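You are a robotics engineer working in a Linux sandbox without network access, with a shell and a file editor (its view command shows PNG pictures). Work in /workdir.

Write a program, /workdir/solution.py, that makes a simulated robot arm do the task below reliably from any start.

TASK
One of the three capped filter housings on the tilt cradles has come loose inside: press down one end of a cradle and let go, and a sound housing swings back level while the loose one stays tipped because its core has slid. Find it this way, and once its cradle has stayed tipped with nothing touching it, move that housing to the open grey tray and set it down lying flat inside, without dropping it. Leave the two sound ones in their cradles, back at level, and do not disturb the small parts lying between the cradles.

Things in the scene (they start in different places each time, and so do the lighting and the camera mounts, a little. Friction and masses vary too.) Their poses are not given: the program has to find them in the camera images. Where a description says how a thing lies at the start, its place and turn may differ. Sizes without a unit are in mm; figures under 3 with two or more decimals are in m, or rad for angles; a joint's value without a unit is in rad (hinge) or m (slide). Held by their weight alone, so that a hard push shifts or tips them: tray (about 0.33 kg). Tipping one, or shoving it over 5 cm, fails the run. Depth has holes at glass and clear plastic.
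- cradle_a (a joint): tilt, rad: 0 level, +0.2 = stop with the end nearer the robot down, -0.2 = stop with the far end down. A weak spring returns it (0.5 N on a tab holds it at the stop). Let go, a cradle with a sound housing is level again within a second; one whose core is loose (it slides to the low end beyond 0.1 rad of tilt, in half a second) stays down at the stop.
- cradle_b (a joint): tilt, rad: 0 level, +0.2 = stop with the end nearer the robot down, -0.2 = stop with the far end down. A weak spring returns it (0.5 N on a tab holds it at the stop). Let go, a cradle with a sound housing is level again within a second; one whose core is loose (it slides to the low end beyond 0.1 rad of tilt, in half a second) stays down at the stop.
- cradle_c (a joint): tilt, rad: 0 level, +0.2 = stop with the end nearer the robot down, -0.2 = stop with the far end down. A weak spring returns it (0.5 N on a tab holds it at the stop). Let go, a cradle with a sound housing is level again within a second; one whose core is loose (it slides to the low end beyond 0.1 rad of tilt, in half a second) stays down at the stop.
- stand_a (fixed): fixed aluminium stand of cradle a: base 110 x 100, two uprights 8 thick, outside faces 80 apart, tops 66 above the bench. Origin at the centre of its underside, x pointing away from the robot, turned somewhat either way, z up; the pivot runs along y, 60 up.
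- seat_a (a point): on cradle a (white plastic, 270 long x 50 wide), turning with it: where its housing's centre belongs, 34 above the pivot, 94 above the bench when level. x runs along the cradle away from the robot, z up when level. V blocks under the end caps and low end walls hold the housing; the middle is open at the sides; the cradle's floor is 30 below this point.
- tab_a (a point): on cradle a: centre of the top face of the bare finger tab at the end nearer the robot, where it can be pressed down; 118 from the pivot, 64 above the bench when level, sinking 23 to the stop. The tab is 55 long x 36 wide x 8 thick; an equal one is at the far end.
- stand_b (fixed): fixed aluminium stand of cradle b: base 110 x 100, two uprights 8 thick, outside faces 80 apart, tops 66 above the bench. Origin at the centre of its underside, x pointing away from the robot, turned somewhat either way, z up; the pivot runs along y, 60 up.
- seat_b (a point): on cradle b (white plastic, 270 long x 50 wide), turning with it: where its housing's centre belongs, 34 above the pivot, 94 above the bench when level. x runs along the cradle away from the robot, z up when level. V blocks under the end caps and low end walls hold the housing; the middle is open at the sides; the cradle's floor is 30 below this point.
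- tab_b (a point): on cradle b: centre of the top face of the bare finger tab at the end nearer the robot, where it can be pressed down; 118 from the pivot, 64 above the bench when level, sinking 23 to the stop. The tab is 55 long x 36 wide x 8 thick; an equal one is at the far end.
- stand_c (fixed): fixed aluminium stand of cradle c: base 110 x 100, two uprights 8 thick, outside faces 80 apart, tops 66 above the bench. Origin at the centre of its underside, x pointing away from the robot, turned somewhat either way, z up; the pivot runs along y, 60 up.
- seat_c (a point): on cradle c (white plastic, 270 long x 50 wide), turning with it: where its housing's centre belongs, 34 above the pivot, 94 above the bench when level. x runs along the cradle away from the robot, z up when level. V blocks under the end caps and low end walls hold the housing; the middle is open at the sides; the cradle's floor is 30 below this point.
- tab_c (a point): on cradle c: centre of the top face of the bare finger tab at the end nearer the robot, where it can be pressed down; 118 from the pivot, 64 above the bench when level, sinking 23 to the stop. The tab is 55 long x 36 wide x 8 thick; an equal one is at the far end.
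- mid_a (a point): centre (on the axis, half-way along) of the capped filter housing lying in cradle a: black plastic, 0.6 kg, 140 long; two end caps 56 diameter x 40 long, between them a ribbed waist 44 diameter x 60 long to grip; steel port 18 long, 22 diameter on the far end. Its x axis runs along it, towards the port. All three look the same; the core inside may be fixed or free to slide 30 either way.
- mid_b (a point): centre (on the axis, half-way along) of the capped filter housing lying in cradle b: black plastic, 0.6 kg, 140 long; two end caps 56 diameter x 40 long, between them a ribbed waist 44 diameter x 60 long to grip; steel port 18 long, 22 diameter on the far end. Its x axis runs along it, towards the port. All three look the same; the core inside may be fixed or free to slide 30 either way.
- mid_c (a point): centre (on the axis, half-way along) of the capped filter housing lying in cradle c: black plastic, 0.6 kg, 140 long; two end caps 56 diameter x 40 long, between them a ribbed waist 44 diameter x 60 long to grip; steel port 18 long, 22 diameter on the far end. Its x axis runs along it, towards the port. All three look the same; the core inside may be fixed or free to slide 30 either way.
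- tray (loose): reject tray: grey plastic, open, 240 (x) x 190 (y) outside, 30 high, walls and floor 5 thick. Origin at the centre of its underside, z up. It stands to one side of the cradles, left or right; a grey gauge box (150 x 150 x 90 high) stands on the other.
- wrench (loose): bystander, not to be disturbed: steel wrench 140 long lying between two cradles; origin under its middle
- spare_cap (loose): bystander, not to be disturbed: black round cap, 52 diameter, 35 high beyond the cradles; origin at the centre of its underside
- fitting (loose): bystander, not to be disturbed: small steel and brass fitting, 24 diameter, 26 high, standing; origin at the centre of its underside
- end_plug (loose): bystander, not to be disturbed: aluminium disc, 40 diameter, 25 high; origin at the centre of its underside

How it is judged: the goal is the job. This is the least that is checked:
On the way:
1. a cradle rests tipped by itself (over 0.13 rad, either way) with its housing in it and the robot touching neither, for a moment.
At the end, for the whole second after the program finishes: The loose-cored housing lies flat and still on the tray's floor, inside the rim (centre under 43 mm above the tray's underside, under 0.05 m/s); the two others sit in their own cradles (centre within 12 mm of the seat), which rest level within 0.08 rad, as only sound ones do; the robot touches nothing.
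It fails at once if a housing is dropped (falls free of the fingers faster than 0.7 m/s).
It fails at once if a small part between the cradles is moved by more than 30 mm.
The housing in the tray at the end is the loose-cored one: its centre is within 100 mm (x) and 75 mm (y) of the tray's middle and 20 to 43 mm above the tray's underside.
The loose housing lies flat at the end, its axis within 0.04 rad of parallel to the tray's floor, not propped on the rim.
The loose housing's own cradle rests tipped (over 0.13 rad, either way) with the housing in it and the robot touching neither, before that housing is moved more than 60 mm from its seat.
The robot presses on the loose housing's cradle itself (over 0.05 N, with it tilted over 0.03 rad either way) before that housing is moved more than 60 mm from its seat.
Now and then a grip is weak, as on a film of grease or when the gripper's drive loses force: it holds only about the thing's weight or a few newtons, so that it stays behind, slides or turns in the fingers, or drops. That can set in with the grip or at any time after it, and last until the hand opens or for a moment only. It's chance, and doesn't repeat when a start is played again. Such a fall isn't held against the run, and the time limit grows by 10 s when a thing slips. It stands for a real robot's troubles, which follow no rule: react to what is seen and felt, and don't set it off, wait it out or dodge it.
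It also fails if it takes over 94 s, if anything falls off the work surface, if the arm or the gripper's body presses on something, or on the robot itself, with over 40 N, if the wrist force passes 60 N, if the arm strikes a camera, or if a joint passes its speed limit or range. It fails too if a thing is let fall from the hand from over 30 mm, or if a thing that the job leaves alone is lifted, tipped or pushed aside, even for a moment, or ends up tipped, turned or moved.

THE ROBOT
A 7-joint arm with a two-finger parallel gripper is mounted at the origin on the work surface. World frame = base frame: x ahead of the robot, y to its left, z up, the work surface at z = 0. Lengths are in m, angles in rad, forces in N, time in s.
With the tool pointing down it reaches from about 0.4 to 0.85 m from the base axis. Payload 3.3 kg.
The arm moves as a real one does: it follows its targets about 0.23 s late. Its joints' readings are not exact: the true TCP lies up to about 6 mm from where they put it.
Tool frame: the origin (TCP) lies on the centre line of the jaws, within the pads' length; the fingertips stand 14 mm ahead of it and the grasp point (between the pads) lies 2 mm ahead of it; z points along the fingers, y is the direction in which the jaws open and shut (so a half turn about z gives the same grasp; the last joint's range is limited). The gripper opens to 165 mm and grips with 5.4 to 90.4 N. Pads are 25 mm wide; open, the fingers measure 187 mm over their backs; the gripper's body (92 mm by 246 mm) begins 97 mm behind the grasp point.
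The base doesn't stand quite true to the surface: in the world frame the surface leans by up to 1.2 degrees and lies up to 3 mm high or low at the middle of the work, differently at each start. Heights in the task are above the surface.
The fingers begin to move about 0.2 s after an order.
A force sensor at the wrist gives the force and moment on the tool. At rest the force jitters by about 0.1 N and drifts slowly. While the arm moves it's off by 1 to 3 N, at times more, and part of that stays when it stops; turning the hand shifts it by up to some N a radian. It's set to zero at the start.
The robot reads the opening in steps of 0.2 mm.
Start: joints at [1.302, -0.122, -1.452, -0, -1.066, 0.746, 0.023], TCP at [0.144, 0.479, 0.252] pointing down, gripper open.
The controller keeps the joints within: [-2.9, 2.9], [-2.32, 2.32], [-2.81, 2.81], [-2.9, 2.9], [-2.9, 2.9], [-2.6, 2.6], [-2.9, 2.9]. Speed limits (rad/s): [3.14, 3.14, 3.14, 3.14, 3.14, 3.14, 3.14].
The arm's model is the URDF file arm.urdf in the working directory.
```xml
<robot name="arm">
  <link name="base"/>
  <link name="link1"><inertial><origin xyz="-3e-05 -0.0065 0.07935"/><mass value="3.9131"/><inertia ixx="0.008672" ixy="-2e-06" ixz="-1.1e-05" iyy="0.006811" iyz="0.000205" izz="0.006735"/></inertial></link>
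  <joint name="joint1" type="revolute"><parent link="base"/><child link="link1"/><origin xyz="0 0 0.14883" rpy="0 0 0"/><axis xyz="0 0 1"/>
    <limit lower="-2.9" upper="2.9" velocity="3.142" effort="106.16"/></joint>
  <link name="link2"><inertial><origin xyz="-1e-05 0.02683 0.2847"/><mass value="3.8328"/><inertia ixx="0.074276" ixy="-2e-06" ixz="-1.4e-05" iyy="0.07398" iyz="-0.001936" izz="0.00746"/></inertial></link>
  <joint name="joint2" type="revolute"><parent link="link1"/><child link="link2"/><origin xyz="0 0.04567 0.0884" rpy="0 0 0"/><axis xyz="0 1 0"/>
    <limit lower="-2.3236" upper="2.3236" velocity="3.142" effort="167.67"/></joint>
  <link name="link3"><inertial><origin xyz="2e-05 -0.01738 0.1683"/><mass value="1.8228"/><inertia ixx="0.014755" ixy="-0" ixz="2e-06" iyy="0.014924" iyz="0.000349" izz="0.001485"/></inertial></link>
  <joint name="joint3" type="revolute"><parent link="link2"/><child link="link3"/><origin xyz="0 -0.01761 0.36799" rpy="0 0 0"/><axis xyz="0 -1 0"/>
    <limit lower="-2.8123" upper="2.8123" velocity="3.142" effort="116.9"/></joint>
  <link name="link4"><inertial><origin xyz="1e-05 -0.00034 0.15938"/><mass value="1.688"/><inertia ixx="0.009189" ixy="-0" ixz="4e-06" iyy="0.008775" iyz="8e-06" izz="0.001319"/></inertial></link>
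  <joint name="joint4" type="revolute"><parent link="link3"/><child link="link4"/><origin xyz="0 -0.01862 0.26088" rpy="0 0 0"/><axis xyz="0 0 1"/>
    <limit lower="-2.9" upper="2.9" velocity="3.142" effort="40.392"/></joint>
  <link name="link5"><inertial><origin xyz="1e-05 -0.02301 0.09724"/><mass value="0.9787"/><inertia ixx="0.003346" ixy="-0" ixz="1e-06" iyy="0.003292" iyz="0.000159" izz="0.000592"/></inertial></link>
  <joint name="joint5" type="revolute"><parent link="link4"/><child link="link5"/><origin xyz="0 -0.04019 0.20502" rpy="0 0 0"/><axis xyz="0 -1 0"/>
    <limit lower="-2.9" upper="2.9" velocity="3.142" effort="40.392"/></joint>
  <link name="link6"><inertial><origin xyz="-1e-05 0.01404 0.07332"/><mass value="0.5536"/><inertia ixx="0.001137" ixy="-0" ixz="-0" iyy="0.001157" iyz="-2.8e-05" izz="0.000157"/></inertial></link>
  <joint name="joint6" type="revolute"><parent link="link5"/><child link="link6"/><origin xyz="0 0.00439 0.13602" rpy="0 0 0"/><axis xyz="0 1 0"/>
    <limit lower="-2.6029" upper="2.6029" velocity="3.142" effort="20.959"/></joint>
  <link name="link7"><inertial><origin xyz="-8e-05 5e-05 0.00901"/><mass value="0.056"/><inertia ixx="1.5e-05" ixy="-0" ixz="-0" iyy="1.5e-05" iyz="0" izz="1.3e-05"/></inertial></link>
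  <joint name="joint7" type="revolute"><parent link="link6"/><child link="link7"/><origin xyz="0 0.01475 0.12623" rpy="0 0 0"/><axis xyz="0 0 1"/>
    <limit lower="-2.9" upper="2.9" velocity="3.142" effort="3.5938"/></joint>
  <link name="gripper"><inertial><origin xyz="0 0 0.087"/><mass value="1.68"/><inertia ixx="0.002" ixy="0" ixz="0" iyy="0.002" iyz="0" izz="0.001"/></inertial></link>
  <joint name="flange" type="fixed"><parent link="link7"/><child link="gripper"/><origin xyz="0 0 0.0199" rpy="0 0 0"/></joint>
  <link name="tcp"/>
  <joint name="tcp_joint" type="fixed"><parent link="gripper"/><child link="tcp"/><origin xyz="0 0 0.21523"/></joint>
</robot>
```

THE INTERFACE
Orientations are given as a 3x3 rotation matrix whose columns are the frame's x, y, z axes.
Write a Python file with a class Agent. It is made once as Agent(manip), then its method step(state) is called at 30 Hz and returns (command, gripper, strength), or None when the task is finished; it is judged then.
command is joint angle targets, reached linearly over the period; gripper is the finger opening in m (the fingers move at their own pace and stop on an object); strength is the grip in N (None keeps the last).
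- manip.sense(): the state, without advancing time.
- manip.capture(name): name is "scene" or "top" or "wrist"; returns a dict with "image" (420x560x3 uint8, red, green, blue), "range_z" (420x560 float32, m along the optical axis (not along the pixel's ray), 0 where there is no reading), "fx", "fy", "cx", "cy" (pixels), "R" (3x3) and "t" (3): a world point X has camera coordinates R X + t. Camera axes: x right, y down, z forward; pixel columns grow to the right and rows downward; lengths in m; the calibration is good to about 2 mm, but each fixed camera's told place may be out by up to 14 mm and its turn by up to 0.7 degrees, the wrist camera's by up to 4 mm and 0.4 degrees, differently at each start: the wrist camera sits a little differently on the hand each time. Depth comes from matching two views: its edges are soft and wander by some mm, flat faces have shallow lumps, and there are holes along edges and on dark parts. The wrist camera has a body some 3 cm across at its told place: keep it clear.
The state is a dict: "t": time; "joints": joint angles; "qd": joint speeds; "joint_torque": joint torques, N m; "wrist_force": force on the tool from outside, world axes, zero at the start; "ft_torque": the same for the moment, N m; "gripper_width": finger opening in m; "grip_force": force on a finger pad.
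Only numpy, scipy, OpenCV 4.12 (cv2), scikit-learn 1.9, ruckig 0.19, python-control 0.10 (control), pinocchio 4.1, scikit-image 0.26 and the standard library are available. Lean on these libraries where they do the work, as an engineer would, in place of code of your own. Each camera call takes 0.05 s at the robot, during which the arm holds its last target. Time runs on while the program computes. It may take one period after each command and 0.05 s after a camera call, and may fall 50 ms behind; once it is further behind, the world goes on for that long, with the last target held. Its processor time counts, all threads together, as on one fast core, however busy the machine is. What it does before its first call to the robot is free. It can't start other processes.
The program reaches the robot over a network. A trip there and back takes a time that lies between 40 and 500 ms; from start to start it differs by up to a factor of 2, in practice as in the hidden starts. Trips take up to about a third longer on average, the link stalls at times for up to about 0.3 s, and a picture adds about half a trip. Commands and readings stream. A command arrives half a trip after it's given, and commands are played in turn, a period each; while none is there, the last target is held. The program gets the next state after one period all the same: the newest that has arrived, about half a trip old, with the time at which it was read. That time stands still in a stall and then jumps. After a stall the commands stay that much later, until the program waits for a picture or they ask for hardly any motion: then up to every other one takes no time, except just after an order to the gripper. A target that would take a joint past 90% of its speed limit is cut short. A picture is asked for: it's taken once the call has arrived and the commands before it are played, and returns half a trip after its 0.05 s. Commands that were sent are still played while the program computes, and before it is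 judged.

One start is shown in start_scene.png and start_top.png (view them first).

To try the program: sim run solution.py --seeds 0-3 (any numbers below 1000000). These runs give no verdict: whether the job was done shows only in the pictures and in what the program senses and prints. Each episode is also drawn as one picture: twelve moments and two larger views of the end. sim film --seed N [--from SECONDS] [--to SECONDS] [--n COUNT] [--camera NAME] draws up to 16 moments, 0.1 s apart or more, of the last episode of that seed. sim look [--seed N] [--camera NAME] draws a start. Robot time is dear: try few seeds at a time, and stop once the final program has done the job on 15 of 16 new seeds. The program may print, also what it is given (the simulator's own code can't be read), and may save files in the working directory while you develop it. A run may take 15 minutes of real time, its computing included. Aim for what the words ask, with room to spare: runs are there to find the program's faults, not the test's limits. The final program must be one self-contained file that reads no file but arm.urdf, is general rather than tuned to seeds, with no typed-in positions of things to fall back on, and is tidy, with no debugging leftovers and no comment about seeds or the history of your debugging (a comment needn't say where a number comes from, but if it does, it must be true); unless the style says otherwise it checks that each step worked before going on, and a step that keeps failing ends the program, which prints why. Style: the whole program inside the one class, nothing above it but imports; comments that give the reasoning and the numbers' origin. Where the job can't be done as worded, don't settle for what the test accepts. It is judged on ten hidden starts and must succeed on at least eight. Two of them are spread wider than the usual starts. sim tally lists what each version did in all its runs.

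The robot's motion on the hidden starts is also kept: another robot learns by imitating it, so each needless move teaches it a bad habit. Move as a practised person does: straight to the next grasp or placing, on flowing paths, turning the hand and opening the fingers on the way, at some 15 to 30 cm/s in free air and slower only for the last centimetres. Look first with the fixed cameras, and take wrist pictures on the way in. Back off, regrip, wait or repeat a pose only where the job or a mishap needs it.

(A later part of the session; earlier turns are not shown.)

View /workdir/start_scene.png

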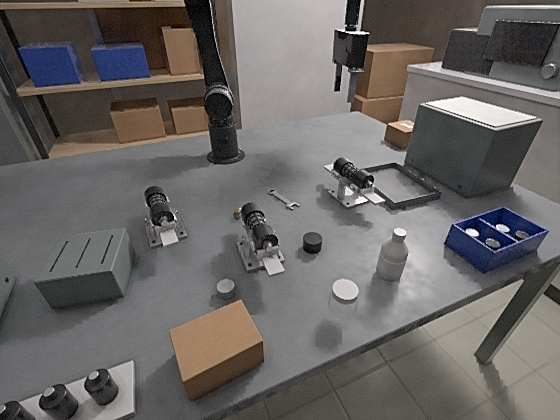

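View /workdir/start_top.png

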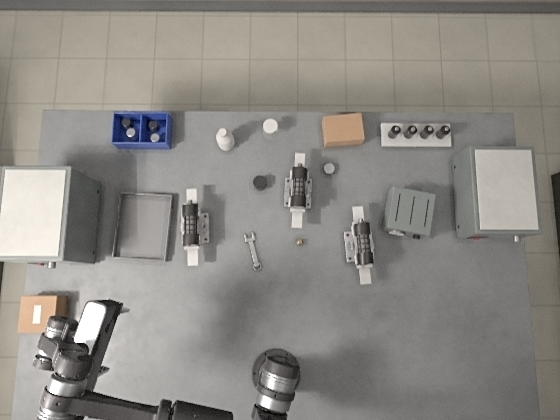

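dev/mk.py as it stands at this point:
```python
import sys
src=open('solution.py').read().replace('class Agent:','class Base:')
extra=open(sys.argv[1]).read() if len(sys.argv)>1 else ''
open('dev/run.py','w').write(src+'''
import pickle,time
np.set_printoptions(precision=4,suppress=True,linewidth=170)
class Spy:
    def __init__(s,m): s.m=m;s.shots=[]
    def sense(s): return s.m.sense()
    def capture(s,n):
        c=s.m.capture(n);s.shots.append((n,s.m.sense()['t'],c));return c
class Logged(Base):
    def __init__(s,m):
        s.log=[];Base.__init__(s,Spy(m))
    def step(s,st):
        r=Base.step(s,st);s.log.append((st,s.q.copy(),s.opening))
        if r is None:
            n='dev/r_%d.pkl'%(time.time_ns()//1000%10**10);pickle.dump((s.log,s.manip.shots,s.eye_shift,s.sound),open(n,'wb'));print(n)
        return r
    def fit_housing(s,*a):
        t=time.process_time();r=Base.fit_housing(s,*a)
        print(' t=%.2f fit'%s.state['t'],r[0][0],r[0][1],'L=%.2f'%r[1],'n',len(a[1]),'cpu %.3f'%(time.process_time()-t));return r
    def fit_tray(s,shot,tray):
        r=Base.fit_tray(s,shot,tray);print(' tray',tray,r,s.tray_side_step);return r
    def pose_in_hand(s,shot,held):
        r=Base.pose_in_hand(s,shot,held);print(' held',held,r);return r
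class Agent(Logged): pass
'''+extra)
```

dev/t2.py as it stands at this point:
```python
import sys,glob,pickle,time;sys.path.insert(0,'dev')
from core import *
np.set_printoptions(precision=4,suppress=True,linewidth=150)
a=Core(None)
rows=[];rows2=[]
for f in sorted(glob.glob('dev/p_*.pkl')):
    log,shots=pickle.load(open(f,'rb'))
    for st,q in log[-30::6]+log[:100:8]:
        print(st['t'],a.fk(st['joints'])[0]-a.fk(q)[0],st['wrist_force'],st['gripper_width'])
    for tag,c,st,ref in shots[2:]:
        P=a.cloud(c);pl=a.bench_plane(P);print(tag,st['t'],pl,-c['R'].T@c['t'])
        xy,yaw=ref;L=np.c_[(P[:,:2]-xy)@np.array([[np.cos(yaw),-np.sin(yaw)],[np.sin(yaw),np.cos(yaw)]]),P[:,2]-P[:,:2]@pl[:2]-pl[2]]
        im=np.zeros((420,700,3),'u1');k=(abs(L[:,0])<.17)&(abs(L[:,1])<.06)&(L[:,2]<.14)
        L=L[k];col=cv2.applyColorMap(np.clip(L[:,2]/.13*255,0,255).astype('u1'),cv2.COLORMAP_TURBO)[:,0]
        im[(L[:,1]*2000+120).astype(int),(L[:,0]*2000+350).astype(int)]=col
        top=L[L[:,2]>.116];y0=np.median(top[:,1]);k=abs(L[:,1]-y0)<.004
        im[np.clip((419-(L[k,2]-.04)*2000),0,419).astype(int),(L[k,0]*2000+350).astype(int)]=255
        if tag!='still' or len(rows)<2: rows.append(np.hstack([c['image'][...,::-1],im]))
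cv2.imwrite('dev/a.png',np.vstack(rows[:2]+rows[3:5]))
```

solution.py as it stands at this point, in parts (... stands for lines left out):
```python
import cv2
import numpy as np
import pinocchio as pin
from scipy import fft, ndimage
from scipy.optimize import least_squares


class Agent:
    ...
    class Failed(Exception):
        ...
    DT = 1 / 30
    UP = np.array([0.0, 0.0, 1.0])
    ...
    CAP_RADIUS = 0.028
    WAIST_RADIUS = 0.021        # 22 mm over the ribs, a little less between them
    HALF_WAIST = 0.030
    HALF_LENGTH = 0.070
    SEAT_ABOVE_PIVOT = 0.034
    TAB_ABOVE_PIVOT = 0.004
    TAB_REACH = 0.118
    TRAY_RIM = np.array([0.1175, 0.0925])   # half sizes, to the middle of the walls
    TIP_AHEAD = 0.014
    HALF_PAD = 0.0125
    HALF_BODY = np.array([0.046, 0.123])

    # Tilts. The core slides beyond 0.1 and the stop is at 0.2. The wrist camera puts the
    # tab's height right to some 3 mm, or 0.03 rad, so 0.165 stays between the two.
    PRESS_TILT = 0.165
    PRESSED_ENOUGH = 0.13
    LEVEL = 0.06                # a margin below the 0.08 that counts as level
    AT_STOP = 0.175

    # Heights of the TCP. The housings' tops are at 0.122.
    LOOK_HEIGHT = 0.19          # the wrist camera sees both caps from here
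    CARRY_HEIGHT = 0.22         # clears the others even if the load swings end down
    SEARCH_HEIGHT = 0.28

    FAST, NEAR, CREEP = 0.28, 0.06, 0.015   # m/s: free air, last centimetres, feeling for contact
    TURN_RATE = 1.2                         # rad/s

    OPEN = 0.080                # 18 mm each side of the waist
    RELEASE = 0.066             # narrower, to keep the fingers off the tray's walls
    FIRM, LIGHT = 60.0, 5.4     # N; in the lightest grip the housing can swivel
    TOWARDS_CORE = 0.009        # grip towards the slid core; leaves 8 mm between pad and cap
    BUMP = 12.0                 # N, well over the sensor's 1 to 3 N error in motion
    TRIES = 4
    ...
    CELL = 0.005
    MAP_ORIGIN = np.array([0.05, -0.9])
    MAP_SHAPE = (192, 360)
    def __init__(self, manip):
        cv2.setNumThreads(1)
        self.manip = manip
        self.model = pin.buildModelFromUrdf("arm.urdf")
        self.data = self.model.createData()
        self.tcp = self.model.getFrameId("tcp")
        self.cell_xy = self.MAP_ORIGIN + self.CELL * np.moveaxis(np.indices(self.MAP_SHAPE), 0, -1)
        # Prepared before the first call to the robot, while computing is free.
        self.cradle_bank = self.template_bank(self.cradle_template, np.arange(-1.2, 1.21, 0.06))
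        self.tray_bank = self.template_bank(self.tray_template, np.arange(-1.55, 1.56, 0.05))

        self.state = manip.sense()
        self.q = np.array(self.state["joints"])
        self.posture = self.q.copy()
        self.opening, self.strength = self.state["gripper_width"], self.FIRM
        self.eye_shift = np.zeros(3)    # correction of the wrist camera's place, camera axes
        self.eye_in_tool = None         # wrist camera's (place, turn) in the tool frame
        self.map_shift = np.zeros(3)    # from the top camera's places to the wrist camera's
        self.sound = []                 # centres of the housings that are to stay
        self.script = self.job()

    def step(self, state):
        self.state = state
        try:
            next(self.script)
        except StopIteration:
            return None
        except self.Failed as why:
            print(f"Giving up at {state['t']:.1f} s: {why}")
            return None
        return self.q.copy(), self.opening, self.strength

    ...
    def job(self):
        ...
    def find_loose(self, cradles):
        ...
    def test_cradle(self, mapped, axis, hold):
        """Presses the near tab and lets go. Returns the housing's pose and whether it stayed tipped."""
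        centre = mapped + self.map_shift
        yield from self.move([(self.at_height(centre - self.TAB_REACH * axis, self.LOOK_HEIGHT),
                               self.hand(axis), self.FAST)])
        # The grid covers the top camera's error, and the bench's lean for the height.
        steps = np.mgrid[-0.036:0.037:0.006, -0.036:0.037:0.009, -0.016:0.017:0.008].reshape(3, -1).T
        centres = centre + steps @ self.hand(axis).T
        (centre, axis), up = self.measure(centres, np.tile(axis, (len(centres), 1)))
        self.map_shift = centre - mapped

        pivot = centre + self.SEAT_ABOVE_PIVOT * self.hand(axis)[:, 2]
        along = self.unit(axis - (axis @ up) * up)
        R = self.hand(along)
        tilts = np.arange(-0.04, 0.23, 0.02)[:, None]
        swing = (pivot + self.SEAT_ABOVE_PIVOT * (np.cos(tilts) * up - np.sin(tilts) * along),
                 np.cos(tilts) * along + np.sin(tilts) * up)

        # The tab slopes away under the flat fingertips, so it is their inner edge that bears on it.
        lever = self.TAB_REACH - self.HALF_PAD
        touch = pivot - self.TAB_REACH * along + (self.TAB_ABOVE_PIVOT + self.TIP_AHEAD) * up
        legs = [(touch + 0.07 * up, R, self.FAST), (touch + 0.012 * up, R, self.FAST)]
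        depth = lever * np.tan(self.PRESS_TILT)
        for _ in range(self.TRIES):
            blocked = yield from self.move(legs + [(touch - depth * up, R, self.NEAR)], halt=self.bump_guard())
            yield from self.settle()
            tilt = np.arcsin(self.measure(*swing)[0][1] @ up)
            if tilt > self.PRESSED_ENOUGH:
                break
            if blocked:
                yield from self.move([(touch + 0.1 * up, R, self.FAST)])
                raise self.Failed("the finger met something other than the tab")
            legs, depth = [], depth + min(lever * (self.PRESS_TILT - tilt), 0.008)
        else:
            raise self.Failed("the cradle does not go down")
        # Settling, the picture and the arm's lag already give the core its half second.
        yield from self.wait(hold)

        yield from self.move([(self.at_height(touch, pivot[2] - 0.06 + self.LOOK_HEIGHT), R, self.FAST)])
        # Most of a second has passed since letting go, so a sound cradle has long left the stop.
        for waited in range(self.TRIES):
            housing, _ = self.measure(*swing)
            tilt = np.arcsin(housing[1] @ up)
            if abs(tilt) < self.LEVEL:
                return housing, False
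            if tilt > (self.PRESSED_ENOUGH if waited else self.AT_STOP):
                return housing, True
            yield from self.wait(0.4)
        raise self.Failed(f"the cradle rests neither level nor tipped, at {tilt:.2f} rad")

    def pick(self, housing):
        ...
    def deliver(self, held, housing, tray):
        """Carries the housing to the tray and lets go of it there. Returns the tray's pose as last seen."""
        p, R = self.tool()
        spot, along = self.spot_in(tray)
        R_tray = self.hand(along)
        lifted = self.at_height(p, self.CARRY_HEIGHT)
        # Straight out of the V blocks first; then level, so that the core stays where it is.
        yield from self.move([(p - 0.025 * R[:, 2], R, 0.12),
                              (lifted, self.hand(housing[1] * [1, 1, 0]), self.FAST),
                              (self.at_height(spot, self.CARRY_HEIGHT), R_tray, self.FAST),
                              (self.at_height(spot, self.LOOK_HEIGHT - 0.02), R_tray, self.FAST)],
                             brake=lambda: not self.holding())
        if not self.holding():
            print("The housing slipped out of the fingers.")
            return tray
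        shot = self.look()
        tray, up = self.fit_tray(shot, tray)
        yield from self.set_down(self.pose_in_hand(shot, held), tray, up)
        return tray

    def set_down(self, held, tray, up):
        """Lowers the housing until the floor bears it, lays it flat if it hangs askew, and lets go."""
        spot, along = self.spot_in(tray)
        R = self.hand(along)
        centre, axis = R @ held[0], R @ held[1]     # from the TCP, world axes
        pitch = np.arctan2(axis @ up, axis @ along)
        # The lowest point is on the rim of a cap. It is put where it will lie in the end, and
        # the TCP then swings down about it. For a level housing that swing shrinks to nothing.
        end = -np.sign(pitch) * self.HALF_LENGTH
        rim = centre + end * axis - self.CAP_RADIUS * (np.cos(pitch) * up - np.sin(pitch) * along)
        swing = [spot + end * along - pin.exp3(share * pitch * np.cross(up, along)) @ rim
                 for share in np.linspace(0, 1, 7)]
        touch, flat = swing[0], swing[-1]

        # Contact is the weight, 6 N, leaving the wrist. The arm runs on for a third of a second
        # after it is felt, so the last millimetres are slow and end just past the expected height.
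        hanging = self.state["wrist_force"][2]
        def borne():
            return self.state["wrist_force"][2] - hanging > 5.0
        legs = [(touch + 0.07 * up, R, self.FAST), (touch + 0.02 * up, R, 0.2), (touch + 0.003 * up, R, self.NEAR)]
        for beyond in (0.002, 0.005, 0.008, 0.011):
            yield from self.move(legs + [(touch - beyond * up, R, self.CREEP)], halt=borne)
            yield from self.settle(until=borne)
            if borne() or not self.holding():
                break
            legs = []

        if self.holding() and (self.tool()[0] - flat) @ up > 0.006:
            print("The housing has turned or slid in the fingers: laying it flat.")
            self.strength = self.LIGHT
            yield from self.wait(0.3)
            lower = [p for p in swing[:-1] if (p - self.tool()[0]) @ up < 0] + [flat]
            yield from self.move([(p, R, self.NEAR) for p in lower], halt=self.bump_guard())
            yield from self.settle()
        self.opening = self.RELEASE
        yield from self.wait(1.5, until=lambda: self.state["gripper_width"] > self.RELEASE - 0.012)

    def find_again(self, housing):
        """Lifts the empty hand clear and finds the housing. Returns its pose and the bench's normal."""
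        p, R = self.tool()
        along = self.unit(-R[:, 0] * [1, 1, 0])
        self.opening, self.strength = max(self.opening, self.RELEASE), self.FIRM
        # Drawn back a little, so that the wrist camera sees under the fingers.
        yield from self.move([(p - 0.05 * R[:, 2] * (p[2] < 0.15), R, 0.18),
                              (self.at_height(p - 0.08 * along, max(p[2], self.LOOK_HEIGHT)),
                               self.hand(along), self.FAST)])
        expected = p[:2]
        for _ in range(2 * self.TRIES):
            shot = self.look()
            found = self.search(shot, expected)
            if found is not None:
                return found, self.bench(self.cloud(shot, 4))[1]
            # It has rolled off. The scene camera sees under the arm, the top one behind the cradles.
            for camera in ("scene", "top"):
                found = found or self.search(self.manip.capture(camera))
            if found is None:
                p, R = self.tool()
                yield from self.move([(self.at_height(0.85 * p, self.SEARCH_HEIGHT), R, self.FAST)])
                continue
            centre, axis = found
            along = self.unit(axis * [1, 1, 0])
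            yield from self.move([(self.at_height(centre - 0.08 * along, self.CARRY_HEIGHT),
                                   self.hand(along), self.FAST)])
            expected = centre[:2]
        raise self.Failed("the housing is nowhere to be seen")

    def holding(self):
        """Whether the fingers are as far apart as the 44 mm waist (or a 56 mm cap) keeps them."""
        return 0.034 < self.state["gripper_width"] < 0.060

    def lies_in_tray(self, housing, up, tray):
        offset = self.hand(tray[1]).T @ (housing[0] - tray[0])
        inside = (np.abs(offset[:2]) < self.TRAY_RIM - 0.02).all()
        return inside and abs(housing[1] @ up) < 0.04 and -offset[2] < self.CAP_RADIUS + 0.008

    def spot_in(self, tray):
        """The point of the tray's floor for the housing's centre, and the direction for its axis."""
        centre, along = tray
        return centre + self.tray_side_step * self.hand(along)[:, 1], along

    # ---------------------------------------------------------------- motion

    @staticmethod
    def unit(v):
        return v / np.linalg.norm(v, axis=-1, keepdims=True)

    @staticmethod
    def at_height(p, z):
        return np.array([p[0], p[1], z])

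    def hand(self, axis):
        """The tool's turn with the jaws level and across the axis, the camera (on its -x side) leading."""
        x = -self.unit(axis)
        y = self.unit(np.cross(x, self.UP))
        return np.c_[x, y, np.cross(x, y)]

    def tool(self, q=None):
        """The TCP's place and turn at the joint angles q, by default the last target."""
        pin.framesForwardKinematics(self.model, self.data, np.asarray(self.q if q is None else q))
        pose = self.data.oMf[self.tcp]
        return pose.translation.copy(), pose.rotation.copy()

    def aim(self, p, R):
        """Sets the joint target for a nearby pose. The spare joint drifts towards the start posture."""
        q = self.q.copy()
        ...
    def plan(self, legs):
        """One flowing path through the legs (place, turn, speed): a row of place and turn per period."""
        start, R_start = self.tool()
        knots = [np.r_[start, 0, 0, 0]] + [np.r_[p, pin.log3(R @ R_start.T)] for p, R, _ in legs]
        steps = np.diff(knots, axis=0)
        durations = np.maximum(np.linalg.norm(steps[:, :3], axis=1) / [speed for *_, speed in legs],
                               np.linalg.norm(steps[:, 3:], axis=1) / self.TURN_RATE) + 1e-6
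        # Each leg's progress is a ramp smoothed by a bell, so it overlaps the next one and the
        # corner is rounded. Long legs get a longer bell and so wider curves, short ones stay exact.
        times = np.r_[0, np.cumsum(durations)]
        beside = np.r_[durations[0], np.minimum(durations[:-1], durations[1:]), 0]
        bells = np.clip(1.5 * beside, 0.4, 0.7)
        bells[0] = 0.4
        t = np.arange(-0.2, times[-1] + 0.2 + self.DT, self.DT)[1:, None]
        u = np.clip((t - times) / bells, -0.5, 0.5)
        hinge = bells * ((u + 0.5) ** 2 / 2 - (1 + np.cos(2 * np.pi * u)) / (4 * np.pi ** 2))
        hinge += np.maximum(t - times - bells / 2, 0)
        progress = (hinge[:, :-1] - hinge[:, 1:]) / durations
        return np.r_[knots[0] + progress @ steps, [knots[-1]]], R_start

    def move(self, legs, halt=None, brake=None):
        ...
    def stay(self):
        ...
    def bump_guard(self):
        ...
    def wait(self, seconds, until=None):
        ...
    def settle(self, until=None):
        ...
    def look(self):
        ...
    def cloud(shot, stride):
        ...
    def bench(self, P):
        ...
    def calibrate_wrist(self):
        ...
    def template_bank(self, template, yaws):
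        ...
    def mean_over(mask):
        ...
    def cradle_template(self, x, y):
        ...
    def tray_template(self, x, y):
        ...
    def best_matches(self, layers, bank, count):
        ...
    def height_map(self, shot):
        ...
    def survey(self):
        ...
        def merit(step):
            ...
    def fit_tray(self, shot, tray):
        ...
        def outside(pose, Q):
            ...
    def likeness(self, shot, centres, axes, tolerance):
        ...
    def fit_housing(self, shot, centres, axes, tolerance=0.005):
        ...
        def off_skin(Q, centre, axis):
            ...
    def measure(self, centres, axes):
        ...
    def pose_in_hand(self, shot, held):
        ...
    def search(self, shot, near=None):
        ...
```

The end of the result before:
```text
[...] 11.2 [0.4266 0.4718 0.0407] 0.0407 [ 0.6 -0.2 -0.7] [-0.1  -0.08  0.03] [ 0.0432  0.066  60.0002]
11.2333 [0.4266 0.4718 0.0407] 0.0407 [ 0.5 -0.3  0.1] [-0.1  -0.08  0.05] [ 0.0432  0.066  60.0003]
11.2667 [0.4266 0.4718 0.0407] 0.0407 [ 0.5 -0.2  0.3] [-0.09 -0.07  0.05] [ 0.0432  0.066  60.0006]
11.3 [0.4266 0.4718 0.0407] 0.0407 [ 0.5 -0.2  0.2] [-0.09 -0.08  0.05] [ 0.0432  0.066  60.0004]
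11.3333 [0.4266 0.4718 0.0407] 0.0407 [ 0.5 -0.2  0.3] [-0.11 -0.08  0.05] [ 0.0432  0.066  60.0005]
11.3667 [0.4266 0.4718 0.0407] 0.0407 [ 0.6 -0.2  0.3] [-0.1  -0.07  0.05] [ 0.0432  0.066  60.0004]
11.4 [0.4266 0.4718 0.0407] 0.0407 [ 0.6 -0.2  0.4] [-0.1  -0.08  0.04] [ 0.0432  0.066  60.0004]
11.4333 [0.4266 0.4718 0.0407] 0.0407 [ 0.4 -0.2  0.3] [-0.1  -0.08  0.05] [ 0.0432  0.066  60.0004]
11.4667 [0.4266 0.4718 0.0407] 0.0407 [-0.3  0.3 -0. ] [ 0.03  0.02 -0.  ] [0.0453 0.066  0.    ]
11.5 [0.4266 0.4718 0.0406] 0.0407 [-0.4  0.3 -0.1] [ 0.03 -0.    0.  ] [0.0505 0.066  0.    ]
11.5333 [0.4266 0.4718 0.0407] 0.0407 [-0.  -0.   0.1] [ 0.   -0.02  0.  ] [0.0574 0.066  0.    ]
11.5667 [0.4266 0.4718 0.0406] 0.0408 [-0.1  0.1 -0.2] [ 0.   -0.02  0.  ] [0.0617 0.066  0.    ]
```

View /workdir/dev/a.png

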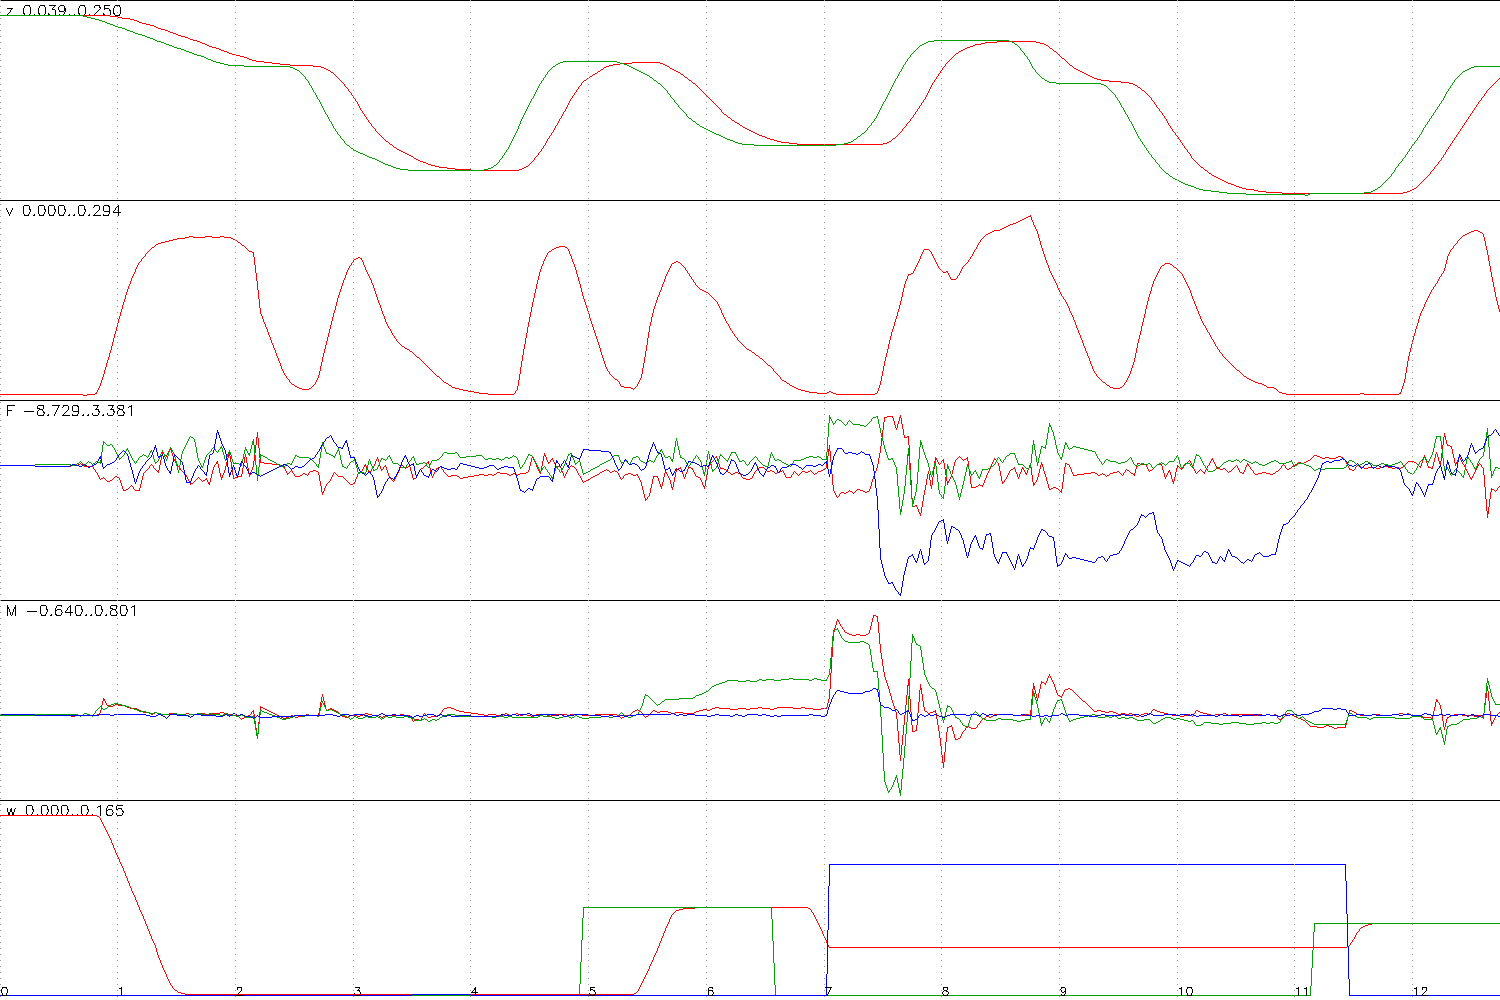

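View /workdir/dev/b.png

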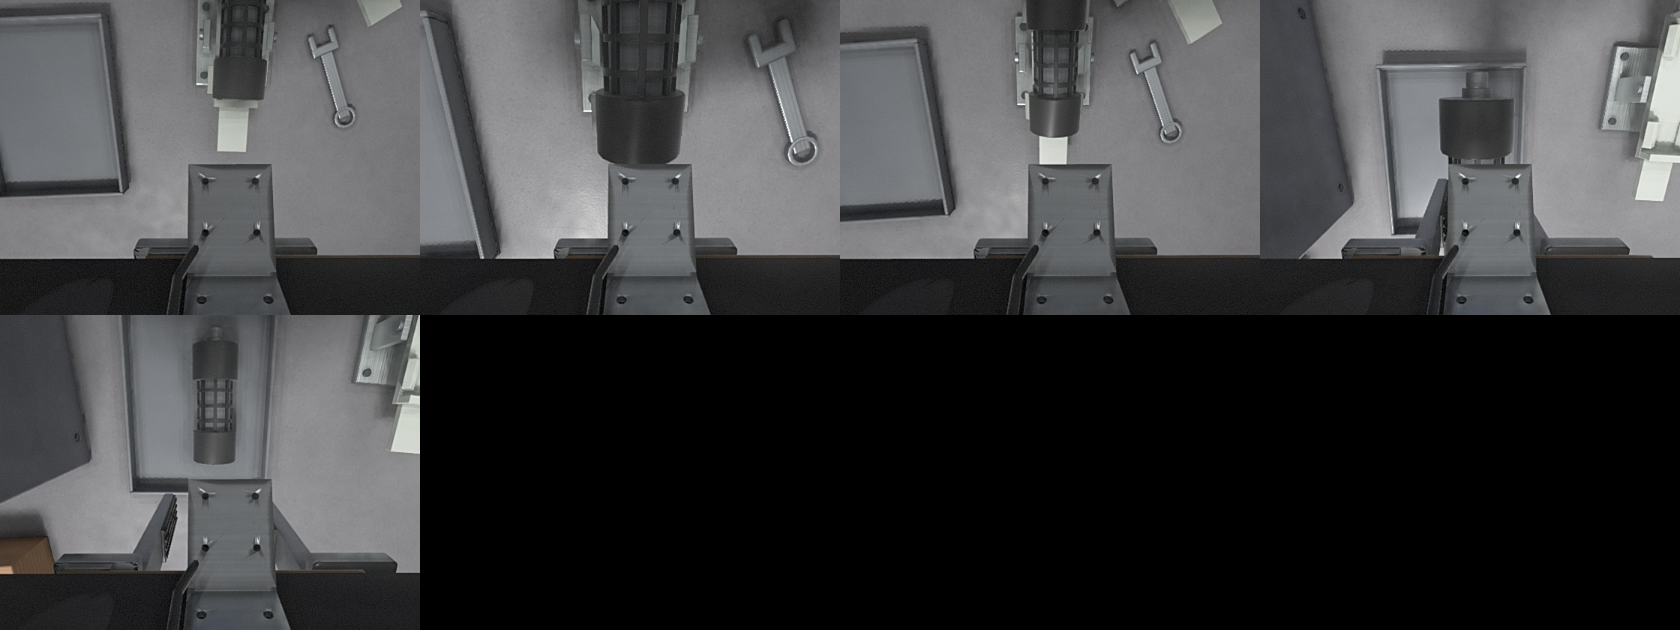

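```bash
cd /workdir; python - <<'E'
s=open('solution.py').read()
a=s.index("        shot = self.look()\n        tray, up = self.fit_tray");b=s.index("    def find_again")
s=s[:a]+'''        shot = self.look()
        tray, up = self.fit_tray(shot, tray)
        yield from self.set_down(self.pose_in_hand(shot, held), tray, up)
        return tray

    def set_down(self, held, tray, up):
        """Lowers the housing until the floor bears it, lays it flat if it hangs askew, and lets go."""
        spot, along = self.spot_in(tray)
        R = self.hand(along)

        def lowest(held):
            """The pitch, the end that is lower, and the way from the TCP to the bottom of that end."""
            centre, axis = R @ held[0], R @ held[1]
            pitch = np.arctan2(axis @ up, axis @ along)
            end = -np.copysign(self.HALF_LENGTH, pitch)
            return pitch, end, centre + end * axis - self.CAP_RADIUS * (np.cos(pitch) * up - np.sin(pitch) * along)

        # The lower end is put where it will lie once the housing is flat.
        pitch, end, foot = lowest(held)
        touch = spot + end * along - foot

        # Contact is the weight, 6 N, leaving the wrist; speeding up and slowing down can fake 3 N.
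        # The arm runs on for a third of a second after it is felt, so the last millimetres are slow.
        hanging = np.median(self.recent_lift)
        def borne():
            slow = (self.tool()[0] - touch) @ up < 0.012
            return self.state["wrist_force"][2] - hanging > (4.5 if slow else 8.0)
        route = [(0.07, self.FAST), (0.02, 0.2), (0.003, self.NEAR)]
        for beyond in (0.004, 0.008, 0.012, 0.016):
            height = (self.tool()[0] - touch) @ up
            legs = [(touch + h * up, R, speed) for h, speed in route + [(-beyond, self.CREEP)] if h < height]
            if not (yield from self.move(legs, halt=borne)):
                yield from self.settle(until=borne)
            if borne() or not self.holding():
                break
        else:
            raise self.Failed("the tray's floor is not felt where it was seen")

        p = self.tool()[0]
        height = (p - spot) @ up
        if self.holding() and height > self.CAP_RADIUS + held[0][2] + 0.005:
            # It has met the floor early, so it has turned or sunk in the fingers.
            held = self.pose_in_hand(self.look(), held)
            pitch, end, foot = lowest(held)
            if abs(pitch) > 0.08:
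                print(f"The housing has turned {pitch:.2f} rad in the fingers: laying it flat.")
                if abs(pitch) > 0.5:    # this steep, it may also have slid along itself
                    foot = foot - (height + foot @ up) / np.sin(pitch) * (R @ held[1])
                # Swing the hand down about the foot, and let the housing swivel between the pads.
                self.strength = self.LIGHT
                yield from self.wait(0.2)
                arc = [p + foot - pin.exp3(share * pitch * np.cross(up, along)) @ foot for share in np.linspace(0.2, 1, 5)]
                yield from self.move([(point, R, self.NEAR) for point in arc], halt=self.bump_guard())
                yield from self.settle()
        self.opening = self.RELEASE
        yield from self.wait(1.5, until=lambda: self.state["gripper_width"] > self.RELEASE - 0.012)

'''+s[b:]
s=s.replace("import cv2\n","from collections import deque\n\nimport cv2\n",1)
s=s.replace("        self.script = self.job()","        self.recent_lift = deque(maxlen=20)     # upward wrist force over the last periods\n        self.script = self.job()")
s=s.replace("        self.state = state\n","        self.state = state\n        self.recent_lift.append(state[\"wrist_force\"][2])\n")
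s=s.replace("0.28, 0.06, 0.015 ","0.28, 0.06, 0.02 ")
s=s.replace("PRESS_TILT = 0.165","PRESS_TILT = 0.175")
s=s.replace("centre - self.TAB_REACH * axis, self.LOOK_HEIGHT","centre - 0.095 * axis, self.LOOK_HEIGHT")
s=s.replace("""        bells = np.clip(1.5 * beside, 0.4, 0.7)
        bells[0] = 0.4
        t = np.arange(-0.2, times[-1] + 0.2 + self.DT, self.DT)[1:, None]""","""        bells = np.clip(1.5 * beside, 0.3, 0.7)
        t = np.arange((times - bells / 2).min(), (times + bells / 2).max(), self.DT)[1:, None]""")
s=s.replace("np.r_[durations[0], np.minimum","np.r_[0, np.minimum")
open('solution.py','w').write(s)
E
cat > dev/t4.py <<'E'
import sys,glob,pickle,time;sys.path.insert(0,'.')
from solution import *
np.set_printoptions(precision=4,suppress=True,linewidth=150)
class M:
    def sense(s): return dict(joints=np.zeros(7),gripper_width=0)
a=Agent(M())
for f in sorted(glob.glob('dev/p_*.pkl')):
    log,shots=pickle.load(open(f,'rb'))
    for tag,c,st,(xy,yaw) in shots[2:]:
        axis=np.array([np.cos(yaw),np.sin(yaw),0]);steps = np.mgrid[-0.036:0.037:0.006, -0.036:0.037:0.009, -0.016:0.017:0.008].reshape(3, -1).T
        C=np.r_[xy,.094]+steps@a.hand(axis).T
        (ce,ax),L=a.fit_housing(c,C,np.tile(axis,(len(C),1)));h,up=a.bench(np.r_[[ce],a.cloud(c,4)])
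        print(tag,ce,ce-np.r_[xy,.094],ax,'%.2f h %.4f tilt %.3f'%(L,h[0],ax@up))
E
python dev/t4.py; python dev/mk.py; sim run dev/run.py --seeds 2-7
```

```text
moving [0.5139 0.1776 0.0985] [-0.0161 -0.0024  0.0045] [ 0.9789 -0.2044  0.0028] 0.84 h 0.0911 tilt -0.012
still [0.5138 0.178  0.0985] [-0.0162 -0.002   0.0045] [ 0.9781 -0.208   0.0061] 0.96 h 0.0912 tilt -0.008
moving [0.5762 0.0203 0.0968] [-0.0088 -0.0047  0.0028] [ 0.9928 -0.12    0.0047] 0.86 h 0.0935 tilt 0.000
still [0.5762 0.0203 0.0969] [-0.0088 -0.0047  0.0029] [ 0.9924 -0.1228  0.004 ] 0.89 h 0.0937 tilt -0.000
moving [ 0.6256 -0.2682  0.0937] [-0.0094  0.0018 -0.0003] [ 0.9994 -0.033   0.0066] 0.90 h 0.0937 tilt -0.000
still [ 0.6255 -0.2682  0.0936] [-0.0095  0.0018 -0.0004] [ 0.9994 -0.0349  0.0074] 0.90 h 0.0937 tilt 0.001
low [ 0.6254 -0.2684  0.093 ] [-0.0096  0.0016 -0.001 ] [ 0.9995 -0.0317 -0.0088] 0.68 h 0.0930 tilt -0.016
moving [0.4985 0.2276 0.0992] [ 0.0085 -0.0174  0.0052] [ 0.9872 -0.1579 -0.0237] 0.66 h 0.0918 tilt -0.008
still [0.4988 0.228  0.0994] [ 0.0088 -0.017   0.0054] [ 0.987 -0.159 -0.025] 0.75 h 0.0924 tilt -0.006
moving [0.622 0.117 0.098] [ 0.012 -0.018  0.004] [ 0.9123  0.4092 -0.0164] 0.78 h 0.0930 tilt -0.003
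still [0.6223 0.1172 0.0982] [ 0.0123 -0.0178  0.0042] [ 0.9113  0.4114 -0.017 ] 0.82 h 0.0930 tilt -0.003
moving [ 0.5111 -0.26    0.1001] [ 0.0161 -0.02    0.0061] [ 0.9996  0.0249 -0.0147] 0.74 h 0.0929 tilt 0.000
still [ 0.5111 -0.2602  0.1   ] [ 0.0161 -0.0202  0.006 ] [ 0.9997  0.0146 -0.0203] 0.73 h 0.0928 tilt -0.006
low [ 0.5119 -0.2604  0.0989] [ 0.0169 -0.0204  0.0049] [ 0.9991  0.028  -0.0307] 0.48 h 0.0922 tilt -0.016
seed 2: ran (17.2 s, 0.35 s of it while the program computed)
  peaks (forces smoothed over 0.04 s; joint_speed as a share of its limit): {'wrist_N': 10.25, 'joint_speed': 0.27}
  printed:
     t=2.37 fit [0.5158 0.179  0.0985] [ 0.9785 -0.2061  0.0039] L=0.88 n 585 cpu 0.021
     t=4.03 fit [0.5102 0.18   0.0976] [ 0.959  -0.2166  0.1825] L=0.61 n 14 cpu 0.039
     t=4.97 fit [0.5162 0.1788 0.0984] [ 0.9773 -0.2114 -0.011 ] L=0.82 n 14 cpu 0.022
    Cradle 1: back at level.
     t=6.10 fit [0.5786 0.0216 0.0968] [ 0.9931 -0.1174  0.0051] L=0.89 n 585 cpu 0.023
     t=7.70 fit [0.5726 0.0224 0.0963] [ 0.9727 -0.1218  0.1974] L=0.57 n 14 cpu 0.038
     t=8.63 fit [0.5706 0.0225 0.0958] [ 0.9716 -0.1222  0.2027] L=0.89 n 14 cpu 0.020
    Cradle 2: stays tipped.
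     tray (array([0.5486, 0.3616, 0.0078]), array([ 0.995 , -0.0998,  0.    ])) ((array([0.54  , 0.3638, 0.0136]), array([ 0.9947, -0.1027,  0.0016])), array([-0.0029, -0.0123,  0.9999])) 0.0
     t=12.83 fit [0.5586 0.3532 0.1884] [ 0.9939 -0.11    0.0014] L=0.36 n 2499 cpu 0.036
     held (array([-0.009, -0.   , -0.   ]), array([-1.,  0.,  0.])) (array([-0.009, -0.   , -0.   ]), array([-1.,  0.,  0.]))
     t=15.80 fit [0.5393 0.362  0.0407] [ 0.9942 -0.1078  0.0039] L=0.98 n 10416 cpu 0.239
    The loose housing lies flat in the tray.
    dev/r_8281947484.pkl
seed 3: ran (15.77 s, 0.53 s of it while the program computed)
  peaks (forces smoothed over 0.04 s; joint_speed as a share of its limit): {'wrist_N': 9.89, 'joint_speed': 0.26}
  printed:
     t=2.88 fit [0.5647 0.0974 0.099 ] [ 0.9569 -0.2902  0.0145] L=0.82 n 585 cpu 0.025
     t=4.53 fit [0.5617 0.0989 0.0973] [ 0.9498 -0.2796  0.1405] L=0.55 n 14 cpu 0.023
     t=5.20 fit [0.558  0.0993 0.0969] [ 0.9331 -0.2912  0.2111] L=0.57 n 14 cpu 0.022
     t=6.14 fit [0.5573 0.0996 0.0978] [ 0.9334 -0.2871  0.2151] L=0.81 n 14 cpu 0.018
    Cradle 1: stays tipped.
     tray (array([ 0.4997, -0.4926,  0.01  ]), array([ 0.995 , -0.0998,  0.    ])) ((array([ 0.5027, -0.4862,  0.0078]), array([ 0.9926, -0.1195,  0.0197])), array([-0.0206, -0.0065,  0.9998])) 0.020000000000000004
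     t=11.22 fit [ 0.5111 -0.4679  0.1857] [ 0.9931 -0.1175 -0.0027] L=0.30 n 2499 cpu 0.045
     held (array([-0.009,  0.   ,  0.   ]), array([-1.,  0.,  0.])) (array([-0.009,  0.   ,  0.   ]), array([-1.,  0.,  0.]))
     t=14.32 fit [ 0.5044 -0.4669  0.0348] [ 0.9924 -0.1214  0.0205] L=0.98 n 16656 cpu 0.384
    The loose housing lies flat in the tray.
    dev/r_8273719932.pkl
seed 4: ran (18.01 s, 0.41 s of it while the program computed)
  peaks (forces smoothed over 0.04 s; joint_speed as a share of its limit): {'wrist_N': 10.33, 'joint_speed': 0.24}
  printed:
     t=2.54 fit [0.5449 0.1639 0.0961] [ 0.9956 -0.0934 -0.0116] L=0.75 n 585 cpu 0.023
     t=4.68 fit [0.5392 0.1645 0.0958] [ 0.9779 -0.0939  0.1866] L=0.57 n 14 cpu 0.024
     t=5.58 fit [0.5462 0.1638 0.0961] [ 0.995  -0.096  -0.0277] L=0.71 n 14 cpu 0.018
    Cradle 1: back at level.
     t=6.52 fit [0.5537 0.004  0.0967] [ 0.8707 -0.4917 -0.0102] L=0.86 n 585 cpu 0.024
     t=8.12 fit [0.5473 0.0079 0.0957] [ 0.8575 -0.4807  0.1834] L=0.57 n 14 cpu 0.021
     t=9.02 fit [0.5467 0.008  0.0958] [ 0.855  -0.4832  0.1885] L=0.83 n 14 cpu 0.018
    Cradle 2: stays tipped.
     tray (array([0.5487, 0.444 , 0.0077]), array([ 0.9988, -0.05  ,  0.    ])) ((array([0.5445, 0.4411, 0.0081]), array([ 0.9993, -0.0352, -0.014 ])), array([0.014 , 0.0015, 0.9999])) 0.0
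     t=13.56 fit [0.5597 0.4367 0.1886] [ 0.998  -0.0632 -0.0071] L=0.30 n 2499 cpu 0.045
     held (array([-0.009,  0.   ,  0.   ]), array([-1., -0.,  0.])) (array([-0.009,  0.   ,  0.   ]), array([-1., -0.,  0.]))
     t=16.60 fit [0.5452 0.441  0.035 ] [ 0.9992 -0.0383 -0.0135] L=0.98 n 5808 cpu 0.052
    The loose housing lies flat in the tray.
    dev/r_8280035916.pkl
seed 5: ran (22.62 s, 0.45 s of it while the program computed)
  peaks (forces smoothed over 0.04 s; joint_speed as a share of its limit): {'wrist_N': 9.9, 'joint_speed': 0.38}
  printed:
     t=2.66 fit [0.563  0.1618 0.098 ] [ 0.9636 -0.2675 -0.0038] L=0.83 n 585 cpu 0.027
     t=4.28 fit [0.5575 0.1632 0.0964] [ 0.9521 -0.2638  0.1544] L=0.46 n 14 cpu 0.024
     t=5.16 fit [0.5635 0.161  0.0979] [ 0.9619 -0.2724 -0.0242] L=0.71 n 14 cpu 0.022
    Cradle 1: back at level.
     t=6.49 fit [ 0.6551 -0.0652  0.0945] [ 0.9032 -0.4292 -0.0062] L=0.75 n 585 cpu 0.028
     t=8.07 fit [ 0.6504 -0.0634  0.0934] [ 0.8881 -0.4298  0.163 ] L=0.47 n 14 cpu 0.026
     t=8.96 fit [ 0.6558 -0.0657  0.0944] [ 0.9026 -0.4299 -0.0204] L=0.70 n 14 cpu 0.018
    Cradle 2: back at level.
     t=10.45 fit [ 0.4914 -0.251   0.0912] [0.9935 0.1137 0.0034] L=0.89 n 585 cpu 0.022
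     t=12.03 fit [ 0.4854 -0.2531  0.0897] [0.9778 0.1002 0.1838] L=0.56 n 14 cpu 0.035
     t=12.96 fit [ 0.4833 -0.2528  0.0901] [0.9738 0.1013 0.2038] L=0.83 n 14 cpu 0.020
    Cradle 3: stays tipped.
     tray (array([0.5364, 0.379 , 0.0022]), array([0.9988, 0.05  , 0.    ])) ((array([0.5325, 0.379 , 0.0142]), array([0.9965, 0.0834, 0.004 ])), array([-0.0024, -0.0184,  0.9998])) 0.0
     t=18.28 fit [0.5457 0.372  0.1906] [ 0.9987  0.0509 -0.0043] L=0.31 n 2499 cpu 0.036
     held (array([-0.009,  0.   , -0.   ]), array([-1.,  0.,  0.])) (array([-0.009,  0.   , -0.   ]), array([-1.,  0.,  0.]))
     t=21.24 fit [0.5328 0.3776 0.0412] [0.9966 0.0822 0.0033] L=0.93 n 9696 cpu 0.060
    The loose housing lies flat in the tray.
    dev/r_8289197583.pkl
seed 6: ran (23.05 s, 0.37 s of it while the program computed)
  peaks (forces smoothed over 0.04 s; joint_speed as a share of its limit): {'wrist_N': 10.34, 'joint_speed': 0.25}
  printed:
     t=3.22 fit [0.6604 0.1051 0.1012] [ 0.9927  0.1197 -0.0134] L=0.82 n 585 cpu 0.030
     t=4.88 fit [0.6565 0.1044 0.1006] [0.9842 0.1277 0.123 ] L=0.57 n 14 cpu 0.027
     t=5.77 fit [0.6613 0.1049 0.1011] [ 0.9928  0.1173 -0.025 ] L=0.68 n 14 cpu 0.029
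    Cradle 1: back at level.
     t=7.00 fit [ 0.5374 -0.0961  0.1017] [ 0.9996 -0.0274 -0.0104] L=0.93 n 585 cpu 0.026
     t=8.54 fit [ 0.5333 -0.0967  0.1014] [ 0.9914 -0.0294  0.1275] L=0.56 n 14 cpu 0.027
     t=9.43 fit [ 0.5382 -0.0966  0.1016] [ 0.9991 -0.0353 -0.0218] L=0.70 n 14 cpu 0.023
    Cradle 2: back at level.
     t=10.41 fit [ 0.5853 -0.2394  0.1011] [ 0.9984 -0.0549 -0.0138] L=0.87 n 585 cpu 0.040
     t=12.03 fit [ 0.5807 -0.2403  0.1003] [ 0.9898 -0.0634  0.1274] L=0.54 n 14 cpu 0.042
     t=13.06 fit [ 0.5774 -0.2395  0.1001] [ 0.9807 -0.057   0.1871] L=0.78 n 14 cpu 0.033
    Cradle 3: stays tipped.
     tray (array([0.4253, 0.4406, 0.0121]), array([1., 0., 0.])) ((array([0.4323, 0.4378, 0.0169]), array([ 0.9996, -0.0224, -0.0164])), array([ 0.0162, -0.009 ,  0.9998])) 0.0
     t=18.57 fit [0.4358 0.4339 0.1922] [ 1.     -0.0004  0.0049] L=0.32 n 2499 cpu 0.044
     held (array([-0.009, -0.   , -0.   ]), array([-1., -0.,  0.])) (array([-0.009, -0.   , -0.   ]), array([-1., -0.,  0.]))
     t=21.67 fit [0.4329 0.4372 0.0442] [ 0.9996 -0.0231 -0.0144] L=0.96 n 6144 cpu 0.068
    The loose housing lies flat in the tray.
    dev/r_8327988852.pkl
seed 7: ran (22.16 s, 0.36 s of it while the program computed)
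  peaks (forces smoothed over 0.04 s; joint_speed as a share of its limit): {'wrist_N': 10.07, 'joint_speed': 0.28}
  printed:
     t=2.51 fit [0.6067 0.2502 0.105 ] [0.9856 0.1687 0.0125] L=0.82 n 585 cpu 0.027
     t=4.05 fit [0.6031 0.2498 0.1036] [0.9751 0.1714 0.141 ] L=0.53 n 14 cpu 0.039
     t=4.97 fit [0.6076 0.2506 0.1049] [0.9856 0.1691 0.001 ] L=0.75 n 14 cpu 0.036
    Cradle 1: back at level.
     t=6.02 fit [0.6722 0.1193 0.1038] [0.9281 0.372  0.0157] L=0.87 n 585 cpu 0.037
     t=7.60 fit [0.6679 0.1177 0.1024] [0.912  0.3802 0.154 ] L=0.58 n 14 cpu 0.022
     t=8.52 fit [0.6724 0.1191 0.1035] [0.9276 0.3735 0.0003] L=0.66 n 14 cpu 0.031
    Cradle 2: back at level.
     t=9.71 fit [ 0.6508 -0.1666  0.0987] [ 0.9521 -0.3059  0.0006] L=0.91 n 585 cpu 0.021
     t=11.29 fit [ 0.6472 -0.1652  0.0976] [ 0.9427 -0.2981  0.1498] L=0.56 n 14 cpu 0.023
     t=12.43 fit [ 0.6433 -0.1641  0.0976] [ 0.9299 -0.3078  0.2013] L=0.77 n 14 cpu 0.032
    Cradle 3: stays tipped.
     tray (array([0.4158, 0.4984, 0.0097]), array([1., 0., 0.])) ((array([0.4171, 0.5001, 0.0196]), array([0.9997, 0.0254, 0.0046])), array([-0.0041, -0.0183,  0.9998])) -0.030000000000000002
     t=17.78 fit [0.4271 0.4634 0.1897] [ 1.     -0.0039 -0.0017] L=0.28 n 2499 cpu 0.036
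     held (array([-0.009, -0.   , -0.   ]), array([-1., -0.,  0.])) (array([-0.009, -0.   , -0.   ]), array([-1., -0.,  0.]))
     t=20.73 fit [0.4173 0.469  0.0459] [0.9995 0.0297 0.0048] L=0.96 n 11760 cpu 0.207
    The loose housing lies flat in the tray.
    dev/r_8330993233.pkl
seed 2 drawn, picture: /workdir/pics/film_15_2.png
seed 3 drawn, picture: /workdir/pics/film_15_3.png
seed 4 drawn, picture: /workdir/pics/film_15_4.png
seed 5 drawn, picture: /workdir/pics/film_15_5.png
seed 6 drawn, picture: /workdir/pics/film_15_6.png
seed 7 drawn, picture: /workdir/pics/film_15_7.png
6 run
```

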